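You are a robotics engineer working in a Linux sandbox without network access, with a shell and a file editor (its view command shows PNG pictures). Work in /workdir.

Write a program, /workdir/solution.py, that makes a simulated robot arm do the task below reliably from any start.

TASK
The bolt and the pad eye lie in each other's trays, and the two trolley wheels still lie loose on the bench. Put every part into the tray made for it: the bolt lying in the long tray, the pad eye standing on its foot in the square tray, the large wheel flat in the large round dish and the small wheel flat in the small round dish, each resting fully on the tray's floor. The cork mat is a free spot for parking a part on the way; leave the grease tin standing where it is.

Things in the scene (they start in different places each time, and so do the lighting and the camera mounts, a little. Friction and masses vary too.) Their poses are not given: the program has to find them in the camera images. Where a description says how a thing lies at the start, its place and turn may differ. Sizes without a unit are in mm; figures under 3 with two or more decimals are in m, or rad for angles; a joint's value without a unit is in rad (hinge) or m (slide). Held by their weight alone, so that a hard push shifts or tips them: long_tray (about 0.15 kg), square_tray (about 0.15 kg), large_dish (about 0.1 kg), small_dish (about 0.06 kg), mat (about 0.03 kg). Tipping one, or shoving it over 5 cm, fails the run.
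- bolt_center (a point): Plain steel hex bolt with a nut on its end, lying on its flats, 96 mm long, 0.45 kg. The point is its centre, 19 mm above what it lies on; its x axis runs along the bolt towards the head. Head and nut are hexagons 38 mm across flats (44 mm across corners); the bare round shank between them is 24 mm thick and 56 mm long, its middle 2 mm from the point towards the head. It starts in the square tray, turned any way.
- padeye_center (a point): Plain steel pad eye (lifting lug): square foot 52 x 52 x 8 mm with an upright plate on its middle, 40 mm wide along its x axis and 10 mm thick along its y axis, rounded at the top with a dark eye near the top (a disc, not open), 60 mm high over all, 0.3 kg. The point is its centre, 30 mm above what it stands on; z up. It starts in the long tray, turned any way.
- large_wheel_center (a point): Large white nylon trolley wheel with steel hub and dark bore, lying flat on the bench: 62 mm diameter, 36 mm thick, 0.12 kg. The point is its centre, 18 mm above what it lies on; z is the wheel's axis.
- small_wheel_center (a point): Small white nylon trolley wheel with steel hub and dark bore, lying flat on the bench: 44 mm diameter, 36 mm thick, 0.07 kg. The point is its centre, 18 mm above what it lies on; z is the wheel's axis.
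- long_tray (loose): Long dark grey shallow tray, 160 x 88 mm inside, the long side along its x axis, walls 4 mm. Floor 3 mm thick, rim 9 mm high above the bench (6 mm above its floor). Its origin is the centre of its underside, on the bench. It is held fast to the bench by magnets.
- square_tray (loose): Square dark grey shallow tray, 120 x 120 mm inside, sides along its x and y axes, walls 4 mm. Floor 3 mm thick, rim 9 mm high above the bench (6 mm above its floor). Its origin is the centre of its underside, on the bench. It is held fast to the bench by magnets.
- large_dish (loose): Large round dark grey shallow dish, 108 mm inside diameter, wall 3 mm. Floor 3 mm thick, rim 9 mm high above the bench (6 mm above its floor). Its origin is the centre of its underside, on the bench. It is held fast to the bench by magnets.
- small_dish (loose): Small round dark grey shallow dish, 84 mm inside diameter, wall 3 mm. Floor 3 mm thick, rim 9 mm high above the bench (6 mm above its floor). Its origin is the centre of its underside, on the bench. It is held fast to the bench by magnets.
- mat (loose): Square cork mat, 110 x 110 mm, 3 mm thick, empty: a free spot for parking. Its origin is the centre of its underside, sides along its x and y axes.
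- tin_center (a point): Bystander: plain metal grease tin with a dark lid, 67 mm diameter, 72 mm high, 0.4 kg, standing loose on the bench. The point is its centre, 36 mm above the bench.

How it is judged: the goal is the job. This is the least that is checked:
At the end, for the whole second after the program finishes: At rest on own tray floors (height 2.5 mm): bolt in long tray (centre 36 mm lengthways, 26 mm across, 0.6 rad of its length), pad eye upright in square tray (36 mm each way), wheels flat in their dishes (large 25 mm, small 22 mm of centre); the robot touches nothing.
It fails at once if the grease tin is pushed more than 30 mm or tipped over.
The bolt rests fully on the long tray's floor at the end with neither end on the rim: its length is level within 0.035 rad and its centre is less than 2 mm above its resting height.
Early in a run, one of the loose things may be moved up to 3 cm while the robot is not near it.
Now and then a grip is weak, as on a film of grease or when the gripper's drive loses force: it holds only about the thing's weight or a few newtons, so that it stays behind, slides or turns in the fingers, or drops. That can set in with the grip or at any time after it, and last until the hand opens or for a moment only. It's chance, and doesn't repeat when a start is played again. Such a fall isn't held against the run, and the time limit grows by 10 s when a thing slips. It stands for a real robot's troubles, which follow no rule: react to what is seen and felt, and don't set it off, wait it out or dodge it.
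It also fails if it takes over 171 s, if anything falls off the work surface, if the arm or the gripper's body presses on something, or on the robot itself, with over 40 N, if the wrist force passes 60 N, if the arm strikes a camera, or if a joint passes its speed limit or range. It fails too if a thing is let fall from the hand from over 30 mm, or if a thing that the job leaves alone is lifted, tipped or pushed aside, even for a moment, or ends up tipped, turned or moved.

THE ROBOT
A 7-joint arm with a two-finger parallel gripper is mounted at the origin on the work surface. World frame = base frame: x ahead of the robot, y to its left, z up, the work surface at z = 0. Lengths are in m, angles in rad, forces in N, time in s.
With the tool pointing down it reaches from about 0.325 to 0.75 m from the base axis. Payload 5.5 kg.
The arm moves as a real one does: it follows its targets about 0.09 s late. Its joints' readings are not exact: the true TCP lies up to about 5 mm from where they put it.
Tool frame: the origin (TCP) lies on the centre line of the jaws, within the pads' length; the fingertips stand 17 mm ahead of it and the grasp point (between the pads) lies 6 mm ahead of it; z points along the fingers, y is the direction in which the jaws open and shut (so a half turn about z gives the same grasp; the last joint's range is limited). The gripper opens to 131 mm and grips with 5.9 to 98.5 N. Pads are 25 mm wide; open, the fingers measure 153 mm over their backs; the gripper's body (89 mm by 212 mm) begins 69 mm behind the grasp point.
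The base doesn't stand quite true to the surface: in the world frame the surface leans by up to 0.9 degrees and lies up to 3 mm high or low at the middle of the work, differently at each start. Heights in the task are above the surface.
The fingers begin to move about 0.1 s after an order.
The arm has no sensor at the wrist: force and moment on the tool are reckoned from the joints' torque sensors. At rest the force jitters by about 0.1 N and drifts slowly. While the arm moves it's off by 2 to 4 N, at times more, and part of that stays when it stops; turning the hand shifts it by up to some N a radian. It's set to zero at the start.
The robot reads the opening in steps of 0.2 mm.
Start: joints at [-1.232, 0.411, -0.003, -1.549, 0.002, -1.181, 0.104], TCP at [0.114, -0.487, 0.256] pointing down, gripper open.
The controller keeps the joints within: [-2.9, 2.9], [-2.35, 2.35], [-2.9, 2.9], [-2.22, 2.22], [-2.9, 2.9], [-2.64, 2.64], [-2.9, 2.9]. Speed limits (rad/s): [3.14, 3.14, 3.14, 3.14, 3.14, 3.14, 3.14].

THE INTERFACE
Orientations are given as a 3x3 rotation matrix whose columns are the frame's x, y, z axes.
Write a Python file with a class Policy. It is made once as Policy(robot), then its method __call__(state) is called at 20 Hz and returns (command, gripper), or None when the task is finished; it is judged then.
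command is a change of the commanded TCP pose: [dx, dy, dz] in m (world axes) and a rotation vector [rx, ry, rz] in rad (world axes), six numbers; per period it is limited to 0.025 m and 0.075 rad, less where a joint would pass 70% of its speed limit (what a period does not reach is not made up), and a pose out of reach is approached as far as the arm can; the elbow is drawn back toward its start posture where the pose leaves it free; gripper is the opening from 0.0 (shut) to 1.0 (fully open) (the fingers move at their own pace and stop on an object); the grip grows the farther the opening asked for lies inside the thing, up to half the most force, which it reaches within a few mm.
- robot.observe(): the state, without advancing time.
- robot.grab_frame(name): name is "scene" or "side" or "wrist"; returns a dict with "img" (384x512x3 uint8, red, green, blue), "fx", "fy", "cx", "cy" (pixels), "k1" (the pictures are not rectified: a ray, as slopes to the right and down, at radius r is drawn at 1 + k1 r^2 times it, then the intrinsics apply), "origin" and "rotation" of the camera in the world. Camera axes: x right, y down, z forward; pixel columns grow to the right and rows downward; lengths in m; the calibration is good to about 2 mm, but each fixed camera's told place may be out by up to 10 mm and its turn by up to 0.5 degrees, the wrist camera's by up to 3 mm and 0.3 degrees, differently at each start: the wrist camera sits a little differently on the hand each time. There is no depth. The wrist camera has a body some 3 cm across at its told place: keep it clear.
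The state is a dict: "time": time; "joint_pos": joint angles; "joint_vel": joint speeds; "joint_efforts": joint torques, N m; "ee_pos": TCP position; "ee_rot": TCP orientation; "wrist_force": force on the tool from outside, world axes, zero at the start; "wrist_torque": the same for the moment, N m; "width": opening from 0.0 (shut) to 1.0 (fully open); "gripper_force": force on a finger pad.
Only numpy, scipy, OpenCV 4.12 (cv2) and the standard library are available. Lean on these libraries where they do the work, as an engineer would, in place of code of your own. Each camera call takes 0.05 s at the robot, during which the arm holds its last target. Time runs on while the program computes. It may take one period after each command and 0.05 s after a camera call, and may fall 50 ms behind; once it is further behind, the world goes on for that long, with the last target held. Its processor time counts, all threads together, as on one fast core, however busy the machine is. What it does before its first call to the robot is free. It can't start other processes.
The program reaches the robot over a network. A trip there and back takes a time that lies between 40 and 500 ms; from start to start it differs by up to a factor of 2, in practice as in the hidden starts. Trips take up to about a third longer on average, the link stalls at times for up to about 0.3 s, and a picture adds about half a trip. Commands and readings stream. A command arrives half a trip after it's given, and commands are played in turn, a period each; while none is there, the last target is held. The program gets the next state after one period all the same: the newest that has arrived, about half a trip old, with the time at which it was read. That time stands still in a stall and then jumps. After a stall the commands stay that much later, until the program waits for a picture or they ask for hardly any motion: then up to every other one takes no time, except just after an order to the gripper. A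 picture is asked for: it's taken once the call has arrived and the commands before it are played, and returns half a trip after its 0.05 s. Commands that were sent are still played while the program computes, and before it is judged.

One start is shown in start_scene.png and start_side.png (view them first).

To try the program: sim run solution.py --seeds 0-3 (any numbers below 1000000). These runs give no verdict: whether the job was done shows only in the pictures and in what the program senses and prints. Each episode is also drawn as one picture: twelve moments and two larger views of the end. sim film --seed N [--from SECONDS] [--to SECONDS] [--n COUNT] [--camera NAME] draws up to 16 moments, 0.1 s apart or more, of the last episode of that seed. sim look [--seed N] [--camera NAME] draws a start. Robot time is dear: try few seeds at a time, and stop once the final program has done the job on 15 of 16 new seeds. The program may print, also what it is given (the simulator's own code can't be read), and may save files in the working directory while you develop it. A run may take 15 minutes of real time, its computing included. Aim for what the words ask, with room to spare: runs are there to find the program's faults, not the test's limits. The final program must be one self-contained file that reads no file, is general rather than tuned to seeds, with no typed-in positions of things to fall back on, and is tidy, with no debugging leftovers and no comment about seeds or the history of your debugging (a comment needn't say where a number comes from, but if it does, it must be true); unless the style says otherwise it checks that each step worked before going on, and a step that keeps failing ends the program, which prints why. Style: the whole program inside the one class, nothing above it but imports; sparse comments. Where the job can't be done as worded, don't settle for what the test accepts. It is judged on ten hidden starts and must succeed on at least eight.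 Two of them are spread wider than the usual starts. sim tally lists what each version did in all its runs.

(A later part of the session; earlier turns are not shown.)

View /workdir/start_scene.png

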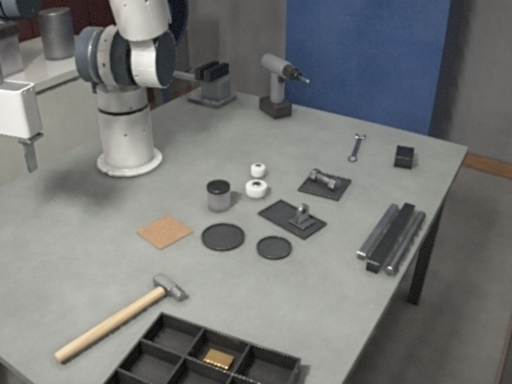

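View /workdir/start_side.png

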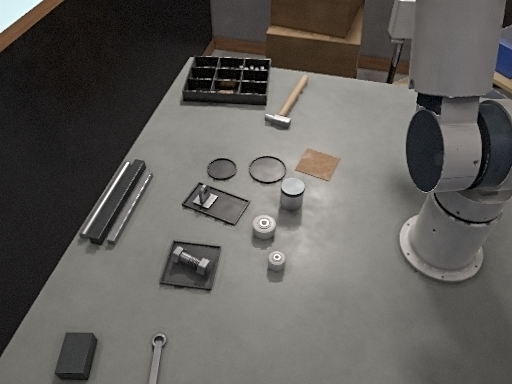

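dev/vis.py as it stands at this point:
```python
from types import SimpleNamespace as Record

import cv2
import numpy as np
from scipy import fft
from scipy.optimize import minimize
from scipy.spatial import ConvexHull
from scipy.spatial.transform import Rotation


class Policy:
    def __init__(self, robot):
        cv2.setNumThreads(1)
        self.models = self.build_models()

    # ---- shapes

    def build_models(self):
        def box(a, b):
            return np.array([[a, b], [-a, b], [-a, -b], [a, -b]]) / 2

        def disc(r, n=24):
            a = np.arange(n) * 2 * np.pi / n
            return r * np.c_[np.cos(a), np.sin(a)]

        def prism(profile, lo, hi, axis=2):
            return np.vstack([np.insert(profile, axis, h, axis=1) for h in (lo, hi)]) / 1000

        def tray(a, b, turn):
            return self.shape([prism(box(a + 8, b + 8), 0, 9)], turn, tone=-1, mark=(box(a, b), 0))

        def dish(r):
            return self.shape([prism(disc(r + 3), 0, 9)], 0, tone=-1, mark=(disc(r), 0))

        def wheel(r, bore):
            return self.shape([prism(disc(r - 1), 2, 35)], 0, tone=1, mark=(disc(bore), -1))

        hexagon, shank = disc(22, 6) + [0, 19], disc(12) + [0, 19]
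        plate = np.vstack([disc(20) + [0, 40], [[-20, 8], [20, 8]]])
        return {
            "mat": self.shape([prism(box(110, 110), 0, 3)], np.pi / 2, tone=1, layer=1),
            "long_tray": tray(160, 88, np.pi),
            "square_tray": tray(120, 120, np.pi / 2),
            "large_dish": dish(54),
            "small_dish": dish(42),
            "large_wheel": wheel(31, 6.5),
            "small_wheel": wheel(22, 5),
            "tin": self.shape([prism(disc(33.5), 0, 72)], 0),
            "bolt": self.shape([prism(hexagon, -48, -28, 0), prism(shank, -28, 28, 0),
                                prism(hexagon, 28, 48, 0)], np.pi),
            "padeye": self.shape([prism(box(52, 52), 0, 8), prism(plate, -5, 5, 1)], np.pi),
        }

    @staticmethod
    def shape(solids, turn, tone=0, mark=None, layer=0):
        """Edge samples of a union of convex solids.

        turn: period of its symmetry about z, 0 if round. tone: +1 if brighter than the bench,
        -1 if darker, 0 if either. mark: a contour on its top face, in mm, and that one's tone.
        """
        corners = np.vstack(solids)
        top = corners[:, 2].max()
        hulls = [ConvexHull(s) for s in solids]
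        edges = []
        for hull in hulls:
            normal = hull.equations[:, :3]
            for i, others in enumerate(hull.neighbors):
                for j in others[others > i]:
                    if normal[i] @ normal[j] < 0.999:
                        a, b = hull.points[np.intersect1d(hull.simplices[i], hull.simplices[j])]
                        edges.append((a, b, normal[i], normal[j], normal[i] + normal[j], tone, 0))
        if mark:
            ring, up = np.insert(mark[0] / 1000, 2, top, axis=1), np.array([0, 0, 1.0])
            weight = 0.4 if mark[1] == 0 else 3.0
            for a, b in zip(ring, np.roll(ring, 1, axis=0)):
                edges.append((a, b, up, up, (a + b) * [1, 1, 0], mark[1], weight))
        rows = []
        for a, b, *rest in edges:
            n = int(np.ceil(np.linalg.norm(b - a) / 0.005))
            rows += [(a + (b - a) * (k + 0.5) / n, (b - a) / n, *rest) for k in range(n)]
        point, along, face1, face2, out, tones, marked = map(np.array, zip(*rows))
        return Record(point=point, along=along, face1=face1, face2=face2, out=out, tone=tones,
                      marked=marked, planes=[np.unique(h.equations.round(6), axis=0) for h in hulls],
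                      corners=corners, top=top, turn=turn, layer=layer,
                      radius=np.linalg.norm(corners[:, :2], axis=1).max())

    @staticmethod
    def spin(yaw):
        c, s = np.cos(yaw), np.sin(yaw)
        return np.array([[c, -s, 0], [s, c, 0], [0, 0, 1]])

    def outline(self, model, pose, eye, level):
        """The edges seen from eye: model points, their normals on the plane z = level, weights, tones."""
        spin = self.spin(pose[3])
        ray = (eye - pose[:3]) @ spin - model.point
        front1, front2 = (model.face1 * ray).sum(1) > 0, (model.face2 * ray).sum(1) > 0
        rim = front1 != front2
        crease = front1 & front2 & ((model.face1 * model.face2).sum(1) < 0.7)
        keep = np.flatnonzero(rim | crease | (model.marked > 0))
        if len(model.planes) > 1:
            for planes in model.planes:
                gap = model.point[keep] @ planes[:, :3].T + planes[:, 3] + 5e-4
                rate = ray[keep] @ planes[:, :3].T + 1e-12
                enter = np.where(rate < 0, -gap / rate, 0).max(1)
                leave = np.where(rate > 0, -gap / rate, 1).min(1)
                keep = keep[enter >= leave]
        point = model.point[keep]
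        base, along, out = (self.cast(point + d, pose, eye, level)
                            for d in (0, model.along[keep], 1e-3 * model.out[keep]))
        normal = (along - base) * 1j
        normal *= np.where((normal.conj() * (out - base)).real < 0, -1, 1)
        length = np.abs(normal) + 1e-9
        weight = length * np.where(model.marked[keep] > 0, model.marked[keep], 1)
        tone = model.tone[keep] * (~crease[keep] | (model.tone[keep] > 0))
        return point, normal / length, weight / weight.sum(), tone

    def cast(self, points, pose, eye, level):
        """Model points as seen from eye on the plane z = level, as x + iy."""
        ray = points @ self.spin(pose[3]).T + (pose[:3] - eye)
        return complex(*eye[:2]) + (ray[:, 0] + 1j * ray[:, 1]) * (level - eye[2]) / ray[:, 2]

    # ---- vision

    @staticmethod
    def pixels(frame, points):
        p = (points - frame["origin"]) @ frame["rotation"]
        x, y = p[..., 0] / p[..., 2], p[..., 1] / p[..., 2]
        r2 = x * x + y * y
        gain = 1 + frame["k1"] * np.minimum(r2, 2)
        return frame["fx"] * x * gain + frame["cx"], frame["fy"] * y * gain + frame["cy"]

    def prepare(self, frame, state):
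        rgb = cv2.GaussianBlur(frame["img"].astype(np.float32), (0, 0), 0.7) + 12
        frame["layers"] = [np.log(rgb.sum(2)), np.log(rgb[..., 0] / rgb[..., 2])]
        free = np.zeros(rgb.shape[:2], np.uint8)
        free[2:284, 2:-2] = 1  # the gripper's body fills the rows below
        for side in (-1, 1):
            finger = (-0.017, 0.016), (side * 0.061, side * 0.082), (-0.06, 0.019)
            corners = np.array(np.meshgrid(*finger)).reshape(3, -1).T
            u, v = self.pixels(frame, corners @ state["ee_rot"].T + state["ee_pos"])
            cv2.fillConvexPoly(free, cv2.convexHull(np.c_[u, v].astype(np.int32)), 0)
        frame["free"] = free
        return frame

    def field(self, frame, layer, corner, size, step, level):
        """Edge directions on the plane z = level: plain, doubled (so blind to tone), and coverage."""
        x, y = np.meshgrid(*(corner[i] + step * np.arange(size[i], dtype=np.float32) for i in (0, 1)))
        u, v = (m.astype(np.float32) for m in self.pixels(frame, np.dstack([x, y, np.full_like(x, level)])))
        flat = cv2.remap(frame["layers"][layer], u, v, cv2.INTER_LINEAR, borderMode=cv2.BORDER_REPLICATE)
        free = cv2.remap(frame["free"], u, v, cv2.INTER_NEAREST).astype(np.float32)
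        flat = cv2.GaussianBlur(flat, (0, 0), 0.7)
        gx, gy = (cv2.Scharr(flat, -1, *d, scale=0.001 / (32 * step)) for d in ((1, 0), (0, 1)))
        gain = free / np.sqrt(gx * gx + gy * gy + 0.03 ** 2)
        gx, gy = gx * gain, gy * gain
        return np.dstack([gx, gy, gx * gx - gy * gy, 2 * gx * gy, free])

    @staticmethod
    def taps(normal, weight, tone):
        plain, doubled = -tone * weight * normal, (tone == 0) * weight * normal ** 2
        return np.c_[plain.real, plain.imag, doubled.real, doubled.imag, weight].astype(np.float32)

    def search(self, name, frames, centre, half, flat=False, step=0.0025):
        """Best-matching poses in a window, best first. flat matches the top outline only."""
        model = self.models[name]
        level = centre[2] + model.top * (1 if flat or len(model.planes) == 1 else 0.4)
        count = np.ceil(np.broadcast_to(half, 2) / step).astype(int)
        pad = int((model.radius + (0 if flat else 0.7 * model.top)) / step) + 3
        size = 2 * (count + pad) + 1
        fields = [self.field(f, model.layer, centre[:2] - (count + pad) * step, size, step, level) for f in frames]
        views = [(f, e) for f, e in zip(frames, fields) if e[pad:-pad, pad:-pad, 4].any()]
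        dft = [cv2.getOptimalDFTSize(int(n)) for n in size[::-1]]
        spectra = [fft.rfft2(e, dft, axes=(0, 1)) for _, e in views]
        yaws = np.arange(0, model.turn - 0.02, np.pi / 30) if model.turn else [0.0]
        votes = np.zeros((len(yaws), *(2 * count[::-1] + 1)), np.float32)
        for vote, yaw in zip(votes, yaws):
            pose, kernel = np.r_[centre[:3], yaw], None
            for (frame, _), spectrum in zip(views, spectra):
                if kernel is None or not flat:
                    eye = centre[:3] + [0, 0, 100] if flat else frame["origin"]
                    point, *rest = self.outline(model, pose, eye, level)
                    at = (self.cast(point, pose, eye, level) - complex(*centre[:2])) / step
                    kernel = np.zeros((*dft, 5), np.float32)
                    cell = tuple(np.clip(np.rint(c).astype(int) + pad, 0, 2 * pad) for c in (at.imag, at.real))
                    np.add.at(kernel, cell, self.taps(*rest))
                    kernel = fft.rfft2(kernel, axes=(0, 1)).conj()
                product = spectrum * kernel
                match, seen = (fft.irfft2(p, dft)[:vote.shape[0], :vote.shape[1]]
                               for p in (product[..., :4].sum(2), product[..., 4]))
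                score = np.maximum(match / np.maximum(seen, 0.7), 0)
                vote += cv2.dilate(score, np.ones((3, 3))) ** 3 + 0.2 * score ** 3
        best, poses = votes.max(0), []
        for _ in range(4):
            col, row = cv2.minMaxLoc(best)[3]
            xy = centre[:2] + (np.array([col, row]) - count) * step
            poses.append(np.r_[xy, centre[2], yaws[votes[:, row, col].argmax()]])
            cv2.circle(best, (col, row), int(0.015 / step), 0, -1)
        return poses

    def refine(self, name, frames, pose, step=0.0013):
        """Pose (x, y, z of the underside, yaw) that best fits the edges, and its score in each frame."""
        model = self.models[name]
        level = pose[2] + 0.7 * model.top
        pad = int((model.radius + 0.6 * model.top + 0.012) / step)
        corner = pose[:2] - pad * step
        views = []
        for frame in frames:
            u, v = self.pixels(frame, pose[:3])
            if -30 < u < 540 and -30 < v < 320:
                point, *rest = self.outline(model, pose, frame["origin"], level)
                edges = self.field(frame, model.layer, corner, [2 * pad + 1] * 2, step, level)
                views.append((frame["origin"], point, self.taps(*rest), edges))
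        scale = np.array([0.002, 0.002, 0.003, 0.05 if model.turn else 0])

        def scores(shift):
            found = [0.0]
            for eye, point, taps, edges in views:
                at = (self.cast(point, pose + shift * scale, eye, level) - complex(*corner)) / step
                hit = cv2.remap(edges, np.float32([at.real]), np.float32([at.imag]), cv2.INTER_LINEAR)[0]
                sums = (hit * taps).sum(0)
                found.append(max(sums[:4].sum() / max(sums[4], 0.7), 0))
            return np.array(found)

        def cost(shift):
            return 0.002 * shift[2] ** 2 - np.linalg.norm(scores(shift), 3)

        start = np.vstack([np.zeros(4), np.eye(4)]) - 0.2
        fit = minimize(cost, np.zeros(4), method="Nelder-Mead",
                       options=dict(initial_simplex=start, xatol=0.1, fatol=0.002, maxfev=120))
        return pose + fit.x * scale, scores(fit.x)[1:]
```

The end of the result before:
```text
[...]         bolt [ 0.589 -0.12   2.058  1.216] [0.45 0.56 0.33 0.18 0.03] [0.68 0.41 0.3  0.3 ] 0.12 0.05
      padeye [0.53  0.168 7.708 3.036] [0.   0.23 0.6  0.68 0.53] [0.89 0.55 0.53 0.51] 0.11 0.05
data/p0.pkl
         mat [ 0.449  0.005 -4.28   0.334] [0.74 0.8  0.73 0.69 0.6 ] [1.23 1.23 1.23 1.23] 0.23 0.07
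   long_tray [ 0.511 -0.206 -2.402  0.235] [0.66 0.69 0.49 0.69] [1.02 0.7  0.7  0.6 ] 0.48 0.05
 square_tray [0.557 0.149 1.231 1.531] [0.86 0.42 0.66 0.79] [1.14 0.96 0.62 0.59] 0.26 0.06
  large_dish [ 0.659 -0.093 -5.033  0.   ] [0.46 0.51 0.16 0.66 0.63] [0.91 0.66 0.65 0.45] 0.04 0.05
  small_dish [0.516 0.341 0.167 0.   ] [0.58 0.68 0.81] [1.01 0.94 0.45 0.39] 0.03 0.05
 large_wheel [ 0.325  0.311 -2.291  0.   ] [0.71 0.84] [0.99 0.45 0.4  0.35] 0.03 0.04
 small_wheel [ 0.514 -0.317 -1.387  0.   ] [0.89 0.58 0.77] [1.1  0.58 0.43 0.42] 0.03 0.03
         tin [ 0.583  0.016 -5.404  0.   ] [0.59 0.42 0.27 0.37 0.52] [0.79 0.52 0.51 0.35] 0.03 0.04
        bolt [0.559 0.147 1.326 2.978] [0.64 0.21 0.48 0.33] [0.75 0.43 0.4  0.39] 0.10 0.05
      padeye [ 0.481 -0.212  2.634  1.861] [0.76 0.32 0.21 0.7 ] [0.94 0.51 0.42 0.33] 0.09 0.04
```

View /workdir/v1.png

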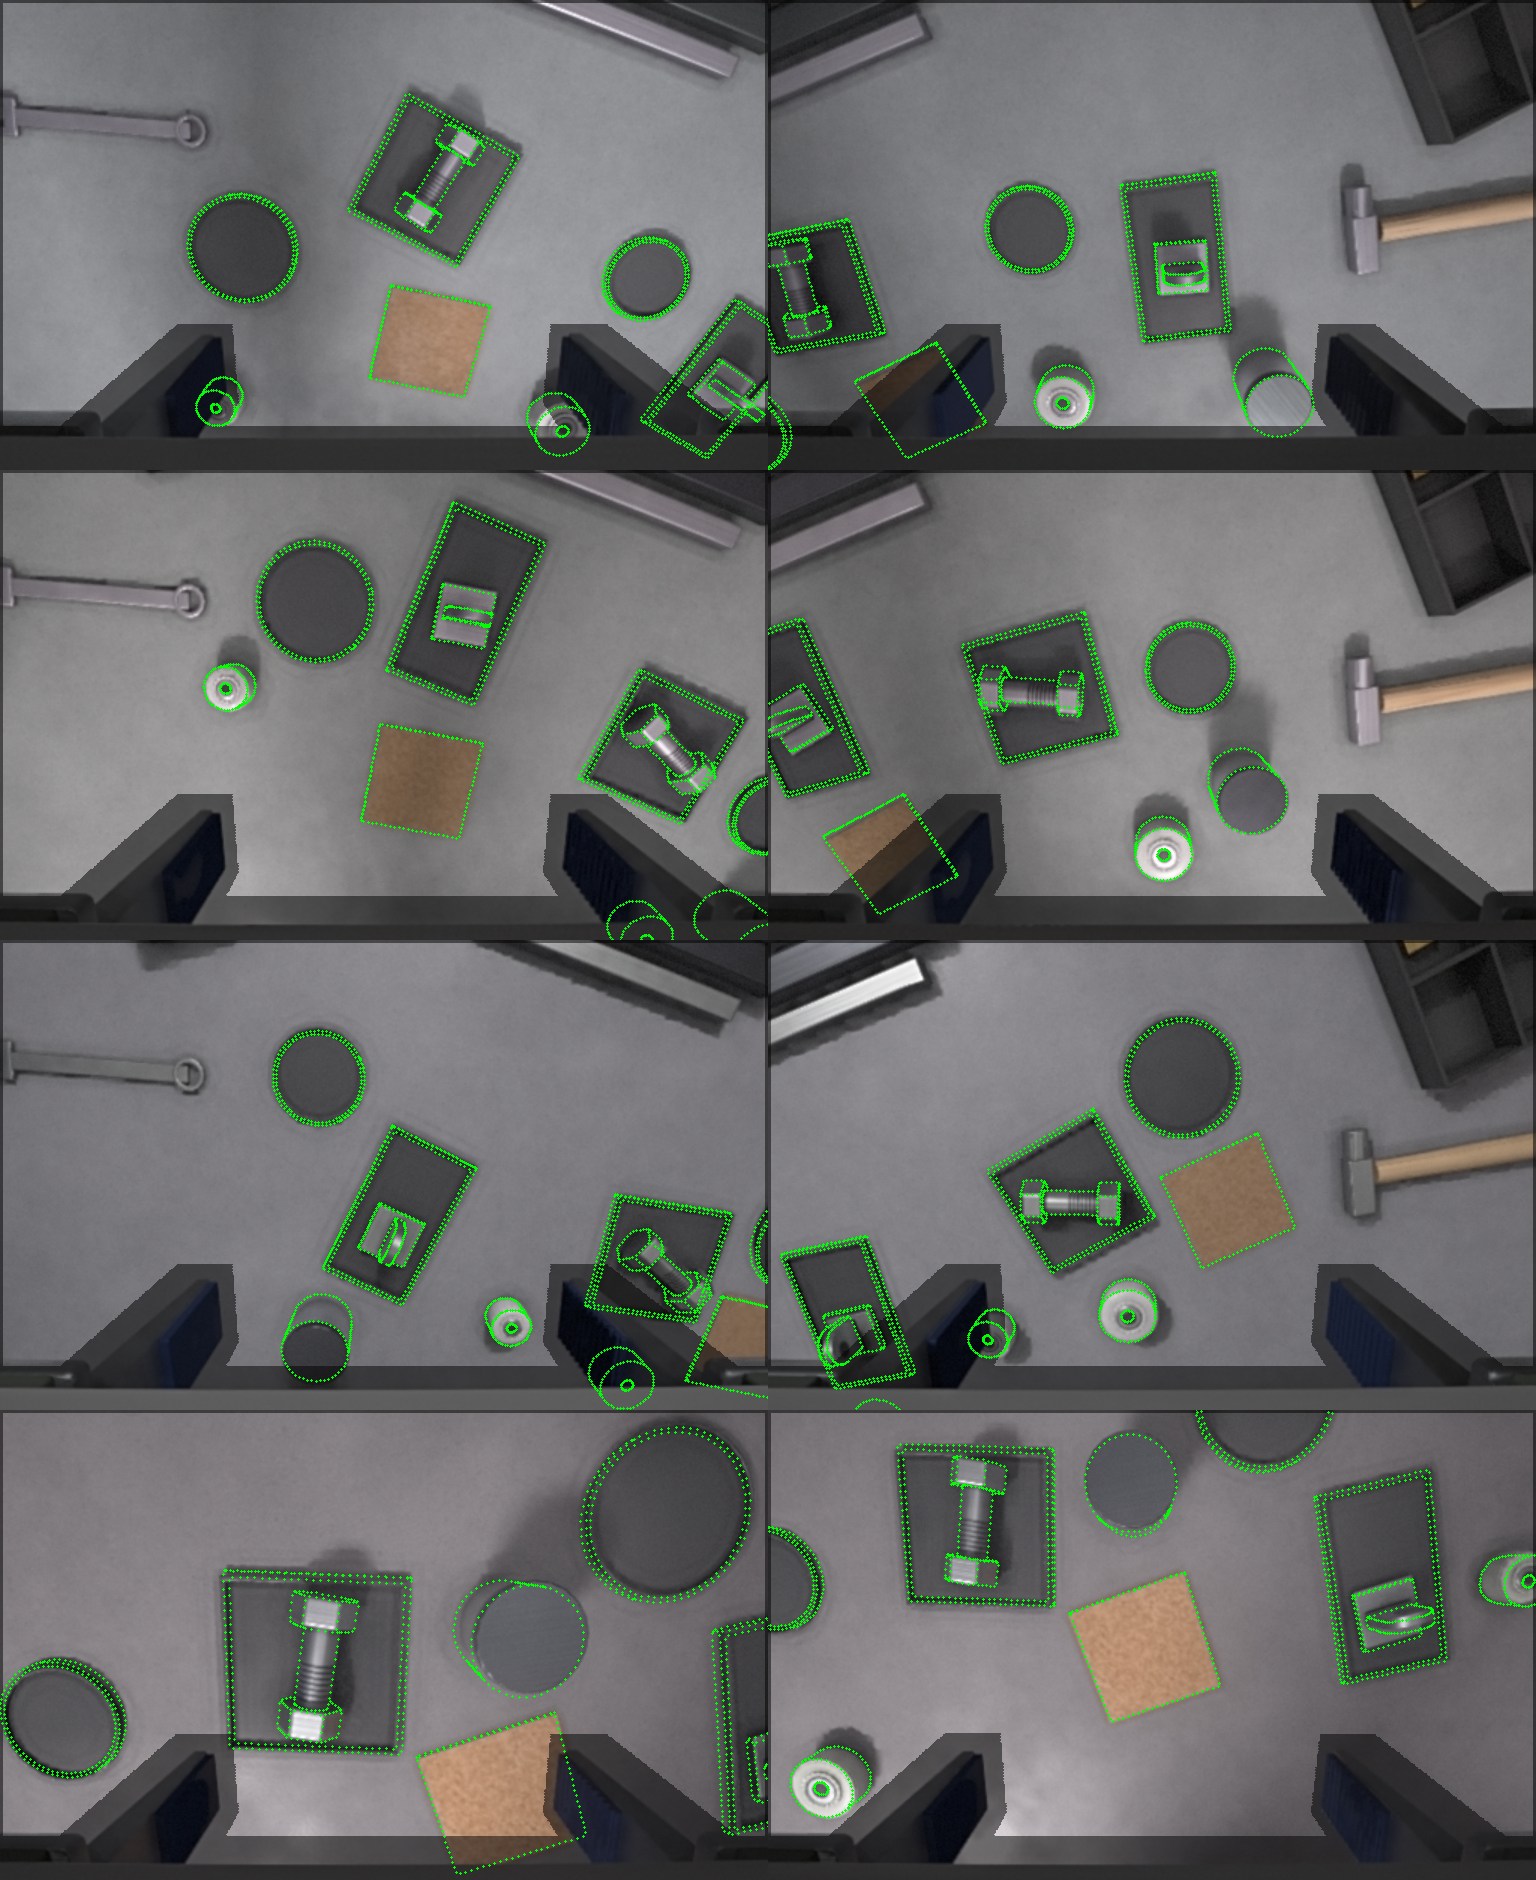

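```bash
cd /workdir; python3 - <<'E'
v=open('dev/vis.py').read()
head=v[:v.index('class Policy:')]
body=v[v.index('    # ---- shapes'):]
top='''class Policy:
    """Puts each part in its tray: look, pick, carry low, set down by feel, look again.

    A thing's pose is (x, y, z of its underside, yaw). Steps are generators that yield commands.
    """

    HOMES = {"bolt": "long_tray", "padeye": "square_tray",
             "large_wheel": "large_dish", "small_wheel": "small_dish"}
    # part: (width where it is gripped, opening on the way down, fingertips above its underside)
    GRASPS = {"bolt": (0.024, 0.056, 0.008), "padeye": (0.010, 0.060, 0.028),
              "large_wheel": (0.062, 0.086, 0.012), "small_wheel": (0.044, 0.068, 0.012)}
    # half of each floor's inside; a single figure is a radius
    FLOORS = {"long_tray": (0.08, 0.044), "square_tray": (0.06, 0.06), "mat": (0.055, 0.055),
              "large_dish": (0.054,), "small_dish": (0.042,)}
    LEAST_SCORE = {"bolt": 0.38, "padeye": 0.5, "tin": 0.45}
    SURVEY = [(0.42, -0.29), (0.58, -0.22), (0.61, 0.0), (0.58, 0.22), (0.42, 0.29), (0.43, 0.0)]
    PERIOD, STROKE, TIP, FLOOR = 0.05, 0.131, 0.017, 0.003
    SURVEY_HEIGHT, LOOK_HEIGHT, CARRY_HEIGHT = 0.36, 0.15, 0.048
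    DOWN = np.diag([1.0, -1.0, -1.0])
    TRIES = 5

    class Failed(Exception):
        """The job can't go on."""

    class Setback(Exception):
        """A step did not work and may be tried again."""

    def __init__(self, robot):
        cv2.setNumThreads(1)
        self.robot = robot
        self.models = self.build_models()
        self.poses = {}
        self.plane = np.zeros(3)
        self.opening = self.STROKE
        self.held = None
        self.lag = 0.3
        self.yaw = 0.0
        self.steps = self.run()

    def __call__(self, state):
        self.state = state
        try:
            return next(self.steps, None)
        except self.Failed as reason:
            print(f"Giving up: {reason}")
            return None

    # ---- the job

    def run(self):
        self.sync()
        yield from self.survey()
        checked, failures = set(), dict.fromkeys(self.HOMES, 0)
        while len(checked) < len(self.HOMES):
            part, goal = self.next_job(checked)
            try:
                if not self.rests_on(part, goal):
                    yield from self.transfer(part, goal)
                yield from self.look(goal, part)
                if not self.rests_on(part, goal):
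                    raise self.Setback(f"it does not lie clear on the {goal}")
                if goal == self.HOMES[part]:
                    checked.add(part)
            except self.Setback as reason:
                print(f"{self.state['time']:.1f} s, {part}: {reason}")
                failures[part] += 1
                yield from self.let_go()
                if failures[part] >= self.TRIES:
                    raise self.Failed(f"{part} failed {self.TRIES} times, last because {reason}")
                # a fall may have disturbed what lies near
                checked = {p for p in checked if self.distance(p, self.poses[part]) > 0.15}
        print(f"{self.state['time']:.1f} s: every part was seen in its tray")

    def next_job(self, checked):
        todo = sorted((p for p in self.HOMES if p not in checked), key=lambda p: self.distance(p, self.position))
        for part in todo:
            if not self.blockers(self.HOMES[part], part):
                return part, self.HOMES[part]
        for part in ("padeye", *todo):
            in_way = any(part in self.blockers(self.HOMES[p], p) for p in todo)
            if in_way and not self.blockers("mat", part):
                return part, "mat"
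        raise self.Failed("no tray is free, and nor is the mat")

    def transfer(self, part, goal):
        width, opening, tips = self.GRASPS[part]
        yield from self.look(goal)
        if self.blockers(goal, part):
            raise self.Setback(f"the {goal} is not free")
        frame = yield from self.look(part)
        start = self.poses[part].copy()
        base = self.support(start)
        yaw = self.grasp_yaw(part, frame)
        self.opening = opening
        if abs(yaw - self.yaw) > 0.3 or self.distance(part, self.position) > 0.02:
            yield from self.move([*start[:2], self.position[2]], yaw)
        yield from self.move([*start[:2], base + self.models[part].top + self.TIP + 0.012], yaw, speed=0.25)
        yield from self.align(start[:2], yaw)
        grasp = base + tips + self.TIP
        if (yield from self.descend(grasp)):
            if self.position[2] > grasp + 0.01:
                raise self.Setback("a finger met something on the way down")
            yield from self.move(self.position + [0, 0, 0.004])
        yield from self.grip(part, width)
        hang = self.position[2] - base

        end = self.poses[goal]
        yaw = self.place_yaw(part, goal)
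        bend, height = self.route(part, start[:2], end[:2])
        yield from self.move([*start[:2], self.bench(start) + height + hang], speed=0.15)
        yield from self.settle()
        yield from self.move([*end[:2], self.bench(end) + height + hang], yaw, speed=0.25, bend=bend)
        rest = self.bench(end) + self.FLOOR + hang
        if height > self.CARRY_HEIGHT:
            yield from self.move([*end[:2], rest + self.CARRY_HEIGHT], speed=0.15)
        yield from self.align(end[:2], yaw)
        if not (yield from self.descend(rest - 0.015)):
            raise self.Setback(f"the floor of the {goal} was not felt")
        self.poses[part] = np.r_[end[:2], rest - hang, self.yaw]
        yield from self.let_go()

    def grip(self, part, width):
        self.opening = max(width - 0.008, 0)
        yield from self.pause(self.lag + 0.1)
        widths = []
        while len(widths) < 4 or (np.ptp(widths[-4:]) > 0.0005 and len(widths) < 50):
            yield from self.pause(self.PERIOD / 2)
            widths.append(self.state["width"] * self.STROKE)
        self.sync()
        if abs(widths[-1] - width) > 0.004:
            raise self.Setback(f"the fingers shut to {widths[-1] * 1000:.0f} mm")
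        if self.state["gripper_force"] < 15:
            raise self.Setback("the grip is weak")
        self.held = part

    def let_go(self):
        self.held = None
        if self.position[2] < self.LOOK_HEIGHT - 0.02 or self.opening < self.STROKE:
            if self.state["gripper_force"] > 1:
                self.opening = self.state["width"] * self.STROKE + 0.022
                yield from self.pause(self.lag + 0.3)
            yield from self.settle()
            yield from self.move([*self.position[:2], max(self.position[2], self.LOOK_HEIGHT - 0.02)], speed=0.3)
        self.opening = self.STROKE

    # ---- layout

    def bench(self, at):
        return self.plane @ [1, at[0] - 0.52, at[1]]

    def distance(self, name, at):
        return np.linalg.norm(self.poses[name][:2] - at[:2])

    def overhang(self, points, floor):
        """How far each point lies beyond the edge of a floor; negative inside."""
        pose, half = self.poses[floor], self.FLOORS[floor]
        local = (np.atleast_2d(points)[:, :2] - pose[:2]) @ self.spin(pose[3])[:2, :2]
        return np.linalg.norm(local, axis=1) - half[0] if len(half) == 1 else (np.abs(local) - half).max(1)

    def footprint(self, part):
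        return self.models[part].corners @ self.spin(self.poses[part][3]).T + self.poses[part][:3]

    def support(self, at):
        raised = any(self.overhang(at, floor)[0] < 0 for floor in self.FLOORS if floor in self.poses)
        return self.bench(at) + self.FLOOR * raised

    def rests_on(self, part, floor):
        return self.overhang(self.footprint(part), floor).max() < -0.005

    def blockers(self, floor, part):
        return [p for p in self.HOMES if p != part and self.overhang(self.footprint(p), floor).min() < -0.005]

    def obstacles(self, part):
        return [n for n in ("tin", *self.HOMES) if n != part]

    def clearance(self, points, part):
        return np.min([np.linalg.norm(points - self.poses[n][:2], axis=-1) - self.models[n].radius
                       for n in self.obstacles(part)], axis=0)

    def nearest_yaw(self, yaw, period, at):
        """The equivalent yaw that takes the least turning and suits the last joint."""
        options = yaw + period * np.arange(-6, 7)
        options = options[np.abs(options - np.arctan2(at[1], at[0])) < 2.0]
        return options[np.argmin(np.abs(options - self.yaw))]

    def free_yaw(self, part, at, frame=None):
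        """A yaw that keeps the fingers away from the known things, and from edges seen in frame."""
        yaws = np.arctan2(at[1], at[0]) + np.linspace(-1.9, 1.9, 39)
        reach = self.GRASPS[part][1] / 2 + 0.011
        finger = np.array([[x, s * (reach + y), 0] for x in (-0.012, 0, 0.012)
                           for y in (-0.006, 0, 0.006) for s in (-1, 1)])
        points = np.array([finger @ self.spin(a).T for a in yaws])[..., :2] + at[:2]
        cost = 0.1 * np.abs(yaws - self.yaw) + 50 * np.maximum(0.04 - self.clearance(points, part).min(1), 0)
        if frame is not None:
            edges = self.field(frame, 0, at[:2] - 0.08, (81, 81), 0.002, self.bench(at) + 0.02)
            cell = np.rint((points - at[:2] + 0.08) / 0.002).astype(int)
            cost += 1.5 * np.hypot(edges[..., 2], edges[..., 3])[cell[..., 1], cell[..., 0]].mean(1)
        return yaws[cost.argmin()]

    def grasp_yaw(self, part, frame=None):
        pose, period = self.poses[part], self.models[part].turn
        return self.nearest_yaw(pose[3], period, pose) if period else self.free_yaw(part, pose, frame)

    def place_yaw(self, part, goal):
        pose = self.poses[goal]
        return self.nearest_yaw(pose[3], np.pi, pose) if part == "bolt" and goal == "long_tray" \\
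            else self.free_yaw(part, pose)

    @staticmethod
    def curve(start, bend, end, u):
        return (1 - u) ** 2 * start + 2 * u * (1 - u) * bend + u ** 2 * end

    def route(self, part, start, end):
        """Control point and height of the carry: low and round the tall things if there is room."""
        centres = np.array([p[:2] for p in self.poses.values()])
        grid = np.linspace(-0.3, 0.3, 21)
        bends = (start + end) / 2 + np.array(np.meshgrid(grid, grid)).reshape(2, -1).T
        paths = self.curve(start, bends[:, None], end, np.linspace(0, 1, 30)[:, None])
        size = max(self.models[part].radius, self.GRASPS[part][0] / 2 + 0.014)
        room = self.clearance(paths, part) - size
        radius = np.linalg.norm(paths, axis=2)
        astray = np.maximum(centres.min(0) - 0.02 - paths, paths - centres.max(0) - 0.02).max((1, 2))
        astray = np.max([astray, 0.35 - radius.min(1), radius.max(1) - 0.73, 0 * astray], axis=0)
        cost = np.linalg.norm(np.diff(paths, axis=1), axis=2).sum(1) + 30 * astray
        cost += 0.1 * np.linalg.norm(bends - (start + end) / 2, axis=1)
        best = np.argmin(cost + 12 * np.maximum(0.045 - room.min(1), 0) + 5 * np.maximum(0.045 - room, 0).mean(1))
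        if room[best].min() > 0.015:
            return bends[best], self.CARRY_HEIGHT
        return bends[cost.argmin()], self.CARRY_HEIGHT + self.models["tin"].top

    # ---- looking

    def picture(self):
        yield from self.settle()
        asked = self.robot.observe()["time"]
        frame = self.robot.grab_frame("wrist")
        self.state = self.robot.observe()
        self.lag += 0.3 * (0.1 + (self.state["time"] - asked) / 1.5 - self.lag)
        self.sync()
        return self.prepare(frame, self.state)

    def find(self, name, frames, centre, half, flat=False):
        """Updates the thing's pose if it is seen in the window."""
        fits = [self.refine(name, frames, pose) for pose in self.search(name, frames, centre, half, flat)]
        for pose, scores in sorted(fits, key=lambda fit: -np.sum(fit[1] ** 3)):
            if scores.max(initial=0) > self.LEAST_SCORE.get(name, 0.58):
                self.poses[name] = pose
                return True
        return False

    def survey(self, names=None):
        """Finds the named things, or all, anywhere in reach; what is missed gets a second sweep."""
        missing, frames = list(names or self.models), []
        for shift in ([0, 0], [-0.04, 0.06]):
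            spots = np.array(self.SURVEY) + shift * np.sign(self.SURVEY)
            for spot in spots[::-1] if self.position[1] > 0 else spots:
                yield from self.move([*spot, self.SURVEY_HEIGHT], 0.0)
                frames.append((yield from self.picture()))
            missing = [name for name in missing if not self.find_anywhere(name, frames)]
            if not missing:
                break
        else:
            raise self.Failed(f"can't find {', '.join(missing)} upright on the bench")
        if names is None:
            self.fit_plane()

    def find_anywhere(self, name, frames):
        tray = {"bolt": "square_tray", "padeye": "long_tray"}.get(name)
        if tray in self.poses and name not in self.poses:
            if self.find(name, frames, self.poses[tray][:3] + [0, 0, self.FLOOR], 0.055):
                return True
        return self.find(name, frames, np.array([0.52, 0, self.plane[0]]), (0.28, 0.5), flat=True)

    def fit_plane(self):
        """The bench's height and lean, from the heights of what stands on it, held toward level."""
        poses = np.array([p - [0, 0, self.FLOOR * (n in ("bolt", "padeye")), 0] for n, p in self.poses.items()])
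        basis = np.c_[np.ones(len(poses)), poses[:, 0] - 0.52, poses[:, 1]]
        prior = np.diag([1, 0.4, 0.3])
        self.plane = np.linalg.lstsq(np.vstack([basis, prior]), np.r_[poses[:, 2], 0, 0, 0], rcond=None)[0]

    def look(self, name, *others):
        """Measures a thing, and others beside it, from close above."""
        for attempt in range(3):
            pose = self.poses[name]
            yaw = self.grasp_yaw(name) if name in self.HOMES else self.nearest_yaw(self.yaw, np.pi / 2, pose)
            radius = np.linalg.norm(pose[:2])
            spot = pose[:2] * np.clip(radius, 0.36, 0.71) / radius
            yield from self.move([*spot, self.LOOK_HEIGHT + 0.07 * (attempt == 1)], yaw)
            frame = yield from self.picture()
            missing = [n for n in (name, *others) if not self.find_near(n, frame, 0.13 if attempt == 1 else 0.05)]
            if self.distance("tin", pose) < 0.2:
                self.find_near("tin", frame, 0.035)
            if not missing and attempt != 1:
                return frame
            if missing and attempt == 1:
                yield from self.survey(missing)
        raise self.Setback(f"can't make out the {name} from close")

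    def find_near(self, name, frame, half):
        pose = self.poses[name]
        level = self.support(pose) if name in self.HOMES else self.bench(pose)
        return self.find(name, [frame], np.r_[pose[:2], level], half)

    # ---- motion

    def sync(self):
        """Takes the arm's measured pose at rest as the one to plan from."""
        self.position, self.rotation = np.array(self.state["ee_pos"]), np.array(self.state["ee_rot"])
        turn = np.arctan2(self.rotation[1, 0], self.rotation[0, 0]) - self.yaw
        self.yaw += (turn + np.pi) % (2 * np.pi) - np.pi

    def step(self, position, rotation):
        turn = Rotation.from_matrix(rotation @ self.rotation.T).as_rotvec()
        command = np.r_[position - self.position, turn]
        self.position, self.rotation = position, rotation
        yield command, min(self.opening / self.STROKE, 1.0)
        if self.held and self.state["width"] * self.STROKE < self.GRASPS[self.held][0] - 0.005:
            self.poses[self.held][:2] = self.state["ee_pos"][:2]
            raise self.Setback("it slipped from the fingers")

    def pause(self, seconds):
        until = self.state["time"] + seconds
        while self.state["time"] < until:
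            yield from self.step(self.position, self.rotation)

    def settle(self):
        yield from self.pause(self.lag)
        for _ in range(30):
            before = self.state
            yield from self.pause(self.PERIOD / 2)
            moved = np.linalg.norm(self.state["ee_pos"] - before["ee_pos"])
            if moved < 0.008 * (self.state["time"] - before["time"]) and np.abs(self.state["joint_vel"]).max() < 0.04:
                break
        self.sync()

    def move(self, end, yaw=None, speed=0.42, bend=None):
        start, end, first = self.position, np.array(end, float), self.yaw
        yaw = first if yaw is None else yaw
        middle = (start + end) / 2
        if bend is not None:
            middle[:2] = bend
        length = np.linalg.norm(middle - start) + np.linalg.norm(end - middle)
        seconds = max(1.5 * length / speed, np.sqrt(4 * length), 1.15 * abs(yaw - first),
                      np.sqrt(0.7 * abs(yaw - first)), 0.15)
        tilt = Rotation.from_matrix((self.spin(first) @ self.DOWN).T @ self.rotation).as_rotvec()
        for t in np.linspace(0, 1, int(seconds / self.PERIOD) + 2)[1:]:
            u = t * t * (3 - 2 * t)
            self.yaw = first + u * (yaw - first)
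            rotation = self.spin(self.yaw) @ self.DOWN @ Rotation.from_rotvec((1 - u) * tilt).as_matrix()
            yield from self.step(self.curve(start, middle, end, u), rotation)

    def align(self, xy, yaw):
        for _ in range(3):
            yield from self.settle()
            if np.linalg.norm(self.position[:2] - xy) < 0.002:
                return
            yield from self.move([*xy, self.position[2]], yaw)
        yield from self.settle()
        if np.linalg.norm(self.position[:2] - xy) > 0.006:
            raise self.Setback("the hand can't get there")

    def descend(self, height, speed=0.03):
        """Goes straight down to height, or until something pushes back; says whether it did."""
        rest = self.state["wrist_force"][2]
        while self.position[2] > height:
            lead = self.state["ee_pos"][2] - self.position[2]
            drop = np.clip(0.009 - lead, 0.0001, speed * self.PERIOD)
            yield from self.step(self.position - [0, 0, drop], self.rotation)
            if self.state["wrist_force"][2] - rest > 8:
                yield from self.step(np.r_[self.position[:2], self.state["ee_pos"][2] - 0.001], self.rotation)
                yield from self.settle()
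                return True
        yield from self.settle()
        return self.state["wrist_force"][2] - rest > 8

'''
body=body.replace("def search(self, name, frames, centre, half, flat=False, step=0.0025):","def search(self, name, frames, centre, half, flat):")
body=body.replace("        count = np.ceil(","        step = 0.003 if flat else 0.0022\n        count = np.ceil(")
open('solution.py','w').write(head+top+body)
E
cat > dev/wrap.py <<'E'

import pickle as _pk, time as _t
np.set_printoptions(precision=4,suppress=True,linewidth=200)
_Base=Policy
class Policy(_Base):
    TOUCH=__TOUCH__
    def __init__(s,robot):
        s.frames=[];s.log=[];s.ev=[];super().__init__(robot)
    def say(s,*a):
        s.ev.append('%.1f '%s.state['time']+' '.join(map(str,a)))
    def __call__(s,st):
        r=super().__call__(st)
        s.log.append((st,s.position.copy(),s.opening,s.held))
        if r is None:
            fn='data/r%d.pkl'%(_t.time()*1000%1e9);print(fn,'lag %.2f'%s.lag,'plane',s.plane)
            _pk.dump((s.frames,s.log,s.ev),open(fn,'wb'))
        return r
    def prepare(s,f,st):
        s.frames.append(dict(f,st=st,found={}));return super().prepare(f,st)
    def refine(s,n,fr,p):
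        r=super().refine(n,fr,p);s.fits.append(r);return r
    def find(s,n,fr,c,h,flat=False):
        s.fits=[];old=s.poses.get(n);ok=super().find(n,fr,c,h,flat)
        b=sorted(s.fits,key=lambda f:-np.sum(f[1]**3))
        far=[round(float(f[1].max(initial=0)),2) for f in b if np.linalg.norm(f[0][:2]-b[0][0][:2])>.008][:1]
        s.frames[-1]['found'][n]=(b[0][0],ok)
        s.say('find f%d'%(len(s.frames)-1),n,ok,b[0][0],b[0][1].round(2),far,'' if old is None else 'moved %.0f'%(1000*np.linalg.norm(old[:2]-b[0][0][:2])))
        return ok
    def descend(s,h,*a,**k):
        i=len(s.log);f0=s.state['wrist_force'][2]
        r=yield from super().descend(h,*a,**k)
        f=np.array([l[0]['wrist_force'][2] for l in s.log[i:]])-f0
        s.say('descend',s.held,r,'above %.1f'%(1000*(s.position[2]-h)),'F %.1f..%.1f end %.1f'%(f.min(),f.max(),f[-1]))
        return r
    def grip(s,p,w):
        try: yield from super().grip(p,w)
        finally: s.say('grip',p,'%.1f mm %.1f N'%(s.state['width']*131,s.state['gripper_force']))
    def route(s,p,a,b):
        r=super().route(p,a,b);s.say('route',p,a,b,r[0]-(a+b)/2,r[1]);return r
    def run(s):
        yield from super().run()
        print(' '.join('%s %.0f'%(p,-1000*s.overhang(s.footprint(p),h).max()) for p,h in s.HOMES.items()))
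        if s.TOUCH:
            m=s.poses['mat'];s.opening=0.02
            yield from s.move([*m[:2],.15]);z=s.bench(m)+.02
            yield from s.move([*m[:2],z+.02]);yield from s.settle()
            yield from s.descend(z-.015,.015);print('mat touch error mm %.1f'%(1000*(s.position[2]-z)))
            yield from s.move([*m[:2],.15])
E
cat > dev/go.sh <<'E'
cd /workdir; (cat solution.py; sed "s/__TOUCH__/${2:-False}/" dev/wrap.py) > dev/traced.py; sim run dev/traced.py --seeds $1
E
cat > dev/ev.py <<'E'
import sys,pickle,glob,os
fn=sys.argv[1] if len(sys.argv)>1 else max(glob.glob('data/r*.pkl'),key=os.path.getmtime)
print('\n'.join(pickle.load(open(fn,'rb'))[2]))
E
time bash dev/go.sh 1 True; python3 dev/ev.py
```

```text
seed 1: ran (56.95 s, 3.18 s of it while the program computed)
  peaks (forces smoothed over 0.04 s; joint_speed as a share of its limit): {'wrist_N': 44.63, 'joint_speed': 0.46}
  printed:
    Giving up: can't find small_dish, small_wheel upright on the bench
    data/r213663173.pkl lag 0.23 plane [-0.0014  0.0022  0.0023]
seed 1 drawn, picture: /workdir/pics/film_8_1.png
1 run
11.8 find f5 mat True [ 0.4479  0.0046 -0.0044  0.3356] [0.75 0.72 0.77 0.72 0.64 0.75] [] 
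11.8 find f5 long_tray True [ 0.5095 -0.2068 -0.0034  0.2385] [0.54 0.65 0.57 0.4  0.72] [0.54] 
11.8 find f5 square_tray True [ 0.5559  0.1467  0.004  -0.0336] [0.14 0.72 0.71 0.36 0.19 0.8 ] [0.48] 
11.8 find f5 large_dish True [ 0.663  -0.093  -0.0011  0.    ] [0.07 0.3  0.56 0.68 0.11 0.41] [0.47] 
11.8 find f5 small_dish True [ 0.5143  0.3413 -0.0002  0.    ] [0.8  0.63 0.49 0.75] [0.36] 
11.8 find f5 large_wheel True [ 0.3253  0.3107 -0.0022  0.    ] [0.   0.06 0.88 0.76] [0.28] 
11.8 find f5 small_wheel True [ 0.5119 -0.317  -0.0009  0.    ] [0.93 0.85 0.49 0.25] [0.5] 
11.8 find f5 tin True [ 0.5814  0.0149 -0.0051  0.    ] [0.58 0.56 0.43 0.27 0.18 0.27] [0.42] 
11.8 find f5 bolt True [0.5593 0.1474 0.0019 2.976 ] [0.   0.32 0.39 0.13 0.59] [0.38] 
11.8 find f5 padeye True [ 0.4798 -0.2121  0.0017  1.8666] [0.72 0.69 0.06 0.13 0.25] [0.39] 
16.4 find f6 small_dish True [0.5221 0.3426 0.0097 0.    ] [0.86] [0.59] moved 8
19.8 find f7 small_wheel True [ 0.5124 -0.3148 -0.0037  0.    ] [0.93] [0.22] moved 2
22.4 descend None False above -1.1 F -1.2..0.1 end -0.3
22.9 grip small_wheel 43.2 mm 49.2 N
22.9 route small_wheel [ 0.5124 -0.3148] [0.5221 0.3426] [-0.3 -0.3] 0.048
32.1 descend small_wheel True above 12.7 F -0.2..41.6 end 41.3
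34.6 find f8 small_dish False [0.509 0.384 0.002 0.   ] [0.34] [0.32] moved 43
34.6 find f8 small_wheel False [ 0.4934  0.3713 -0.0029  0.    ] [0.46] [0.44] moved 41
35.6 find f9 small_dish False [0.4989 0.3882 0.0016 0.    ] [0.38] [0.31] moved 51
35.6 find f9 small_wheel False [ 0.4479  0.4171 -0.007   0.    ] [0.51] [0.45] moved 105
45.5 find f15 small_dish False [ 0.6069 -0.0191 -0.0048  0.    ] [0.06 0.46 0.05 0.04 0.18 0.11] [0.34] moved 371
45.5 find f15 small_wheel False [ 0.5789  0.1513 -0.0031  0.    ] [0.12 0.   0.   0.41 0.49] [0.44] moved 199
55.2 find f21 small_dish False [0.5926 0.0102 0.004  0.    ] [0.3  0.26 0.21 0.08 0.2  0.23 0.23 0.22 0.15 0.24 0.22 0.26] [0.32] moved 340
55.2 find f21 small_wheel False [ 0.5789  0.1521 -0.0048  0.    ] [0.13 0.   0.01 0.41 0.49 0.   0.34 0.   0.   0.05] [0.44] moved 199

real	1m26.104s
user	0m0.026s
sys	0m0.007s
```

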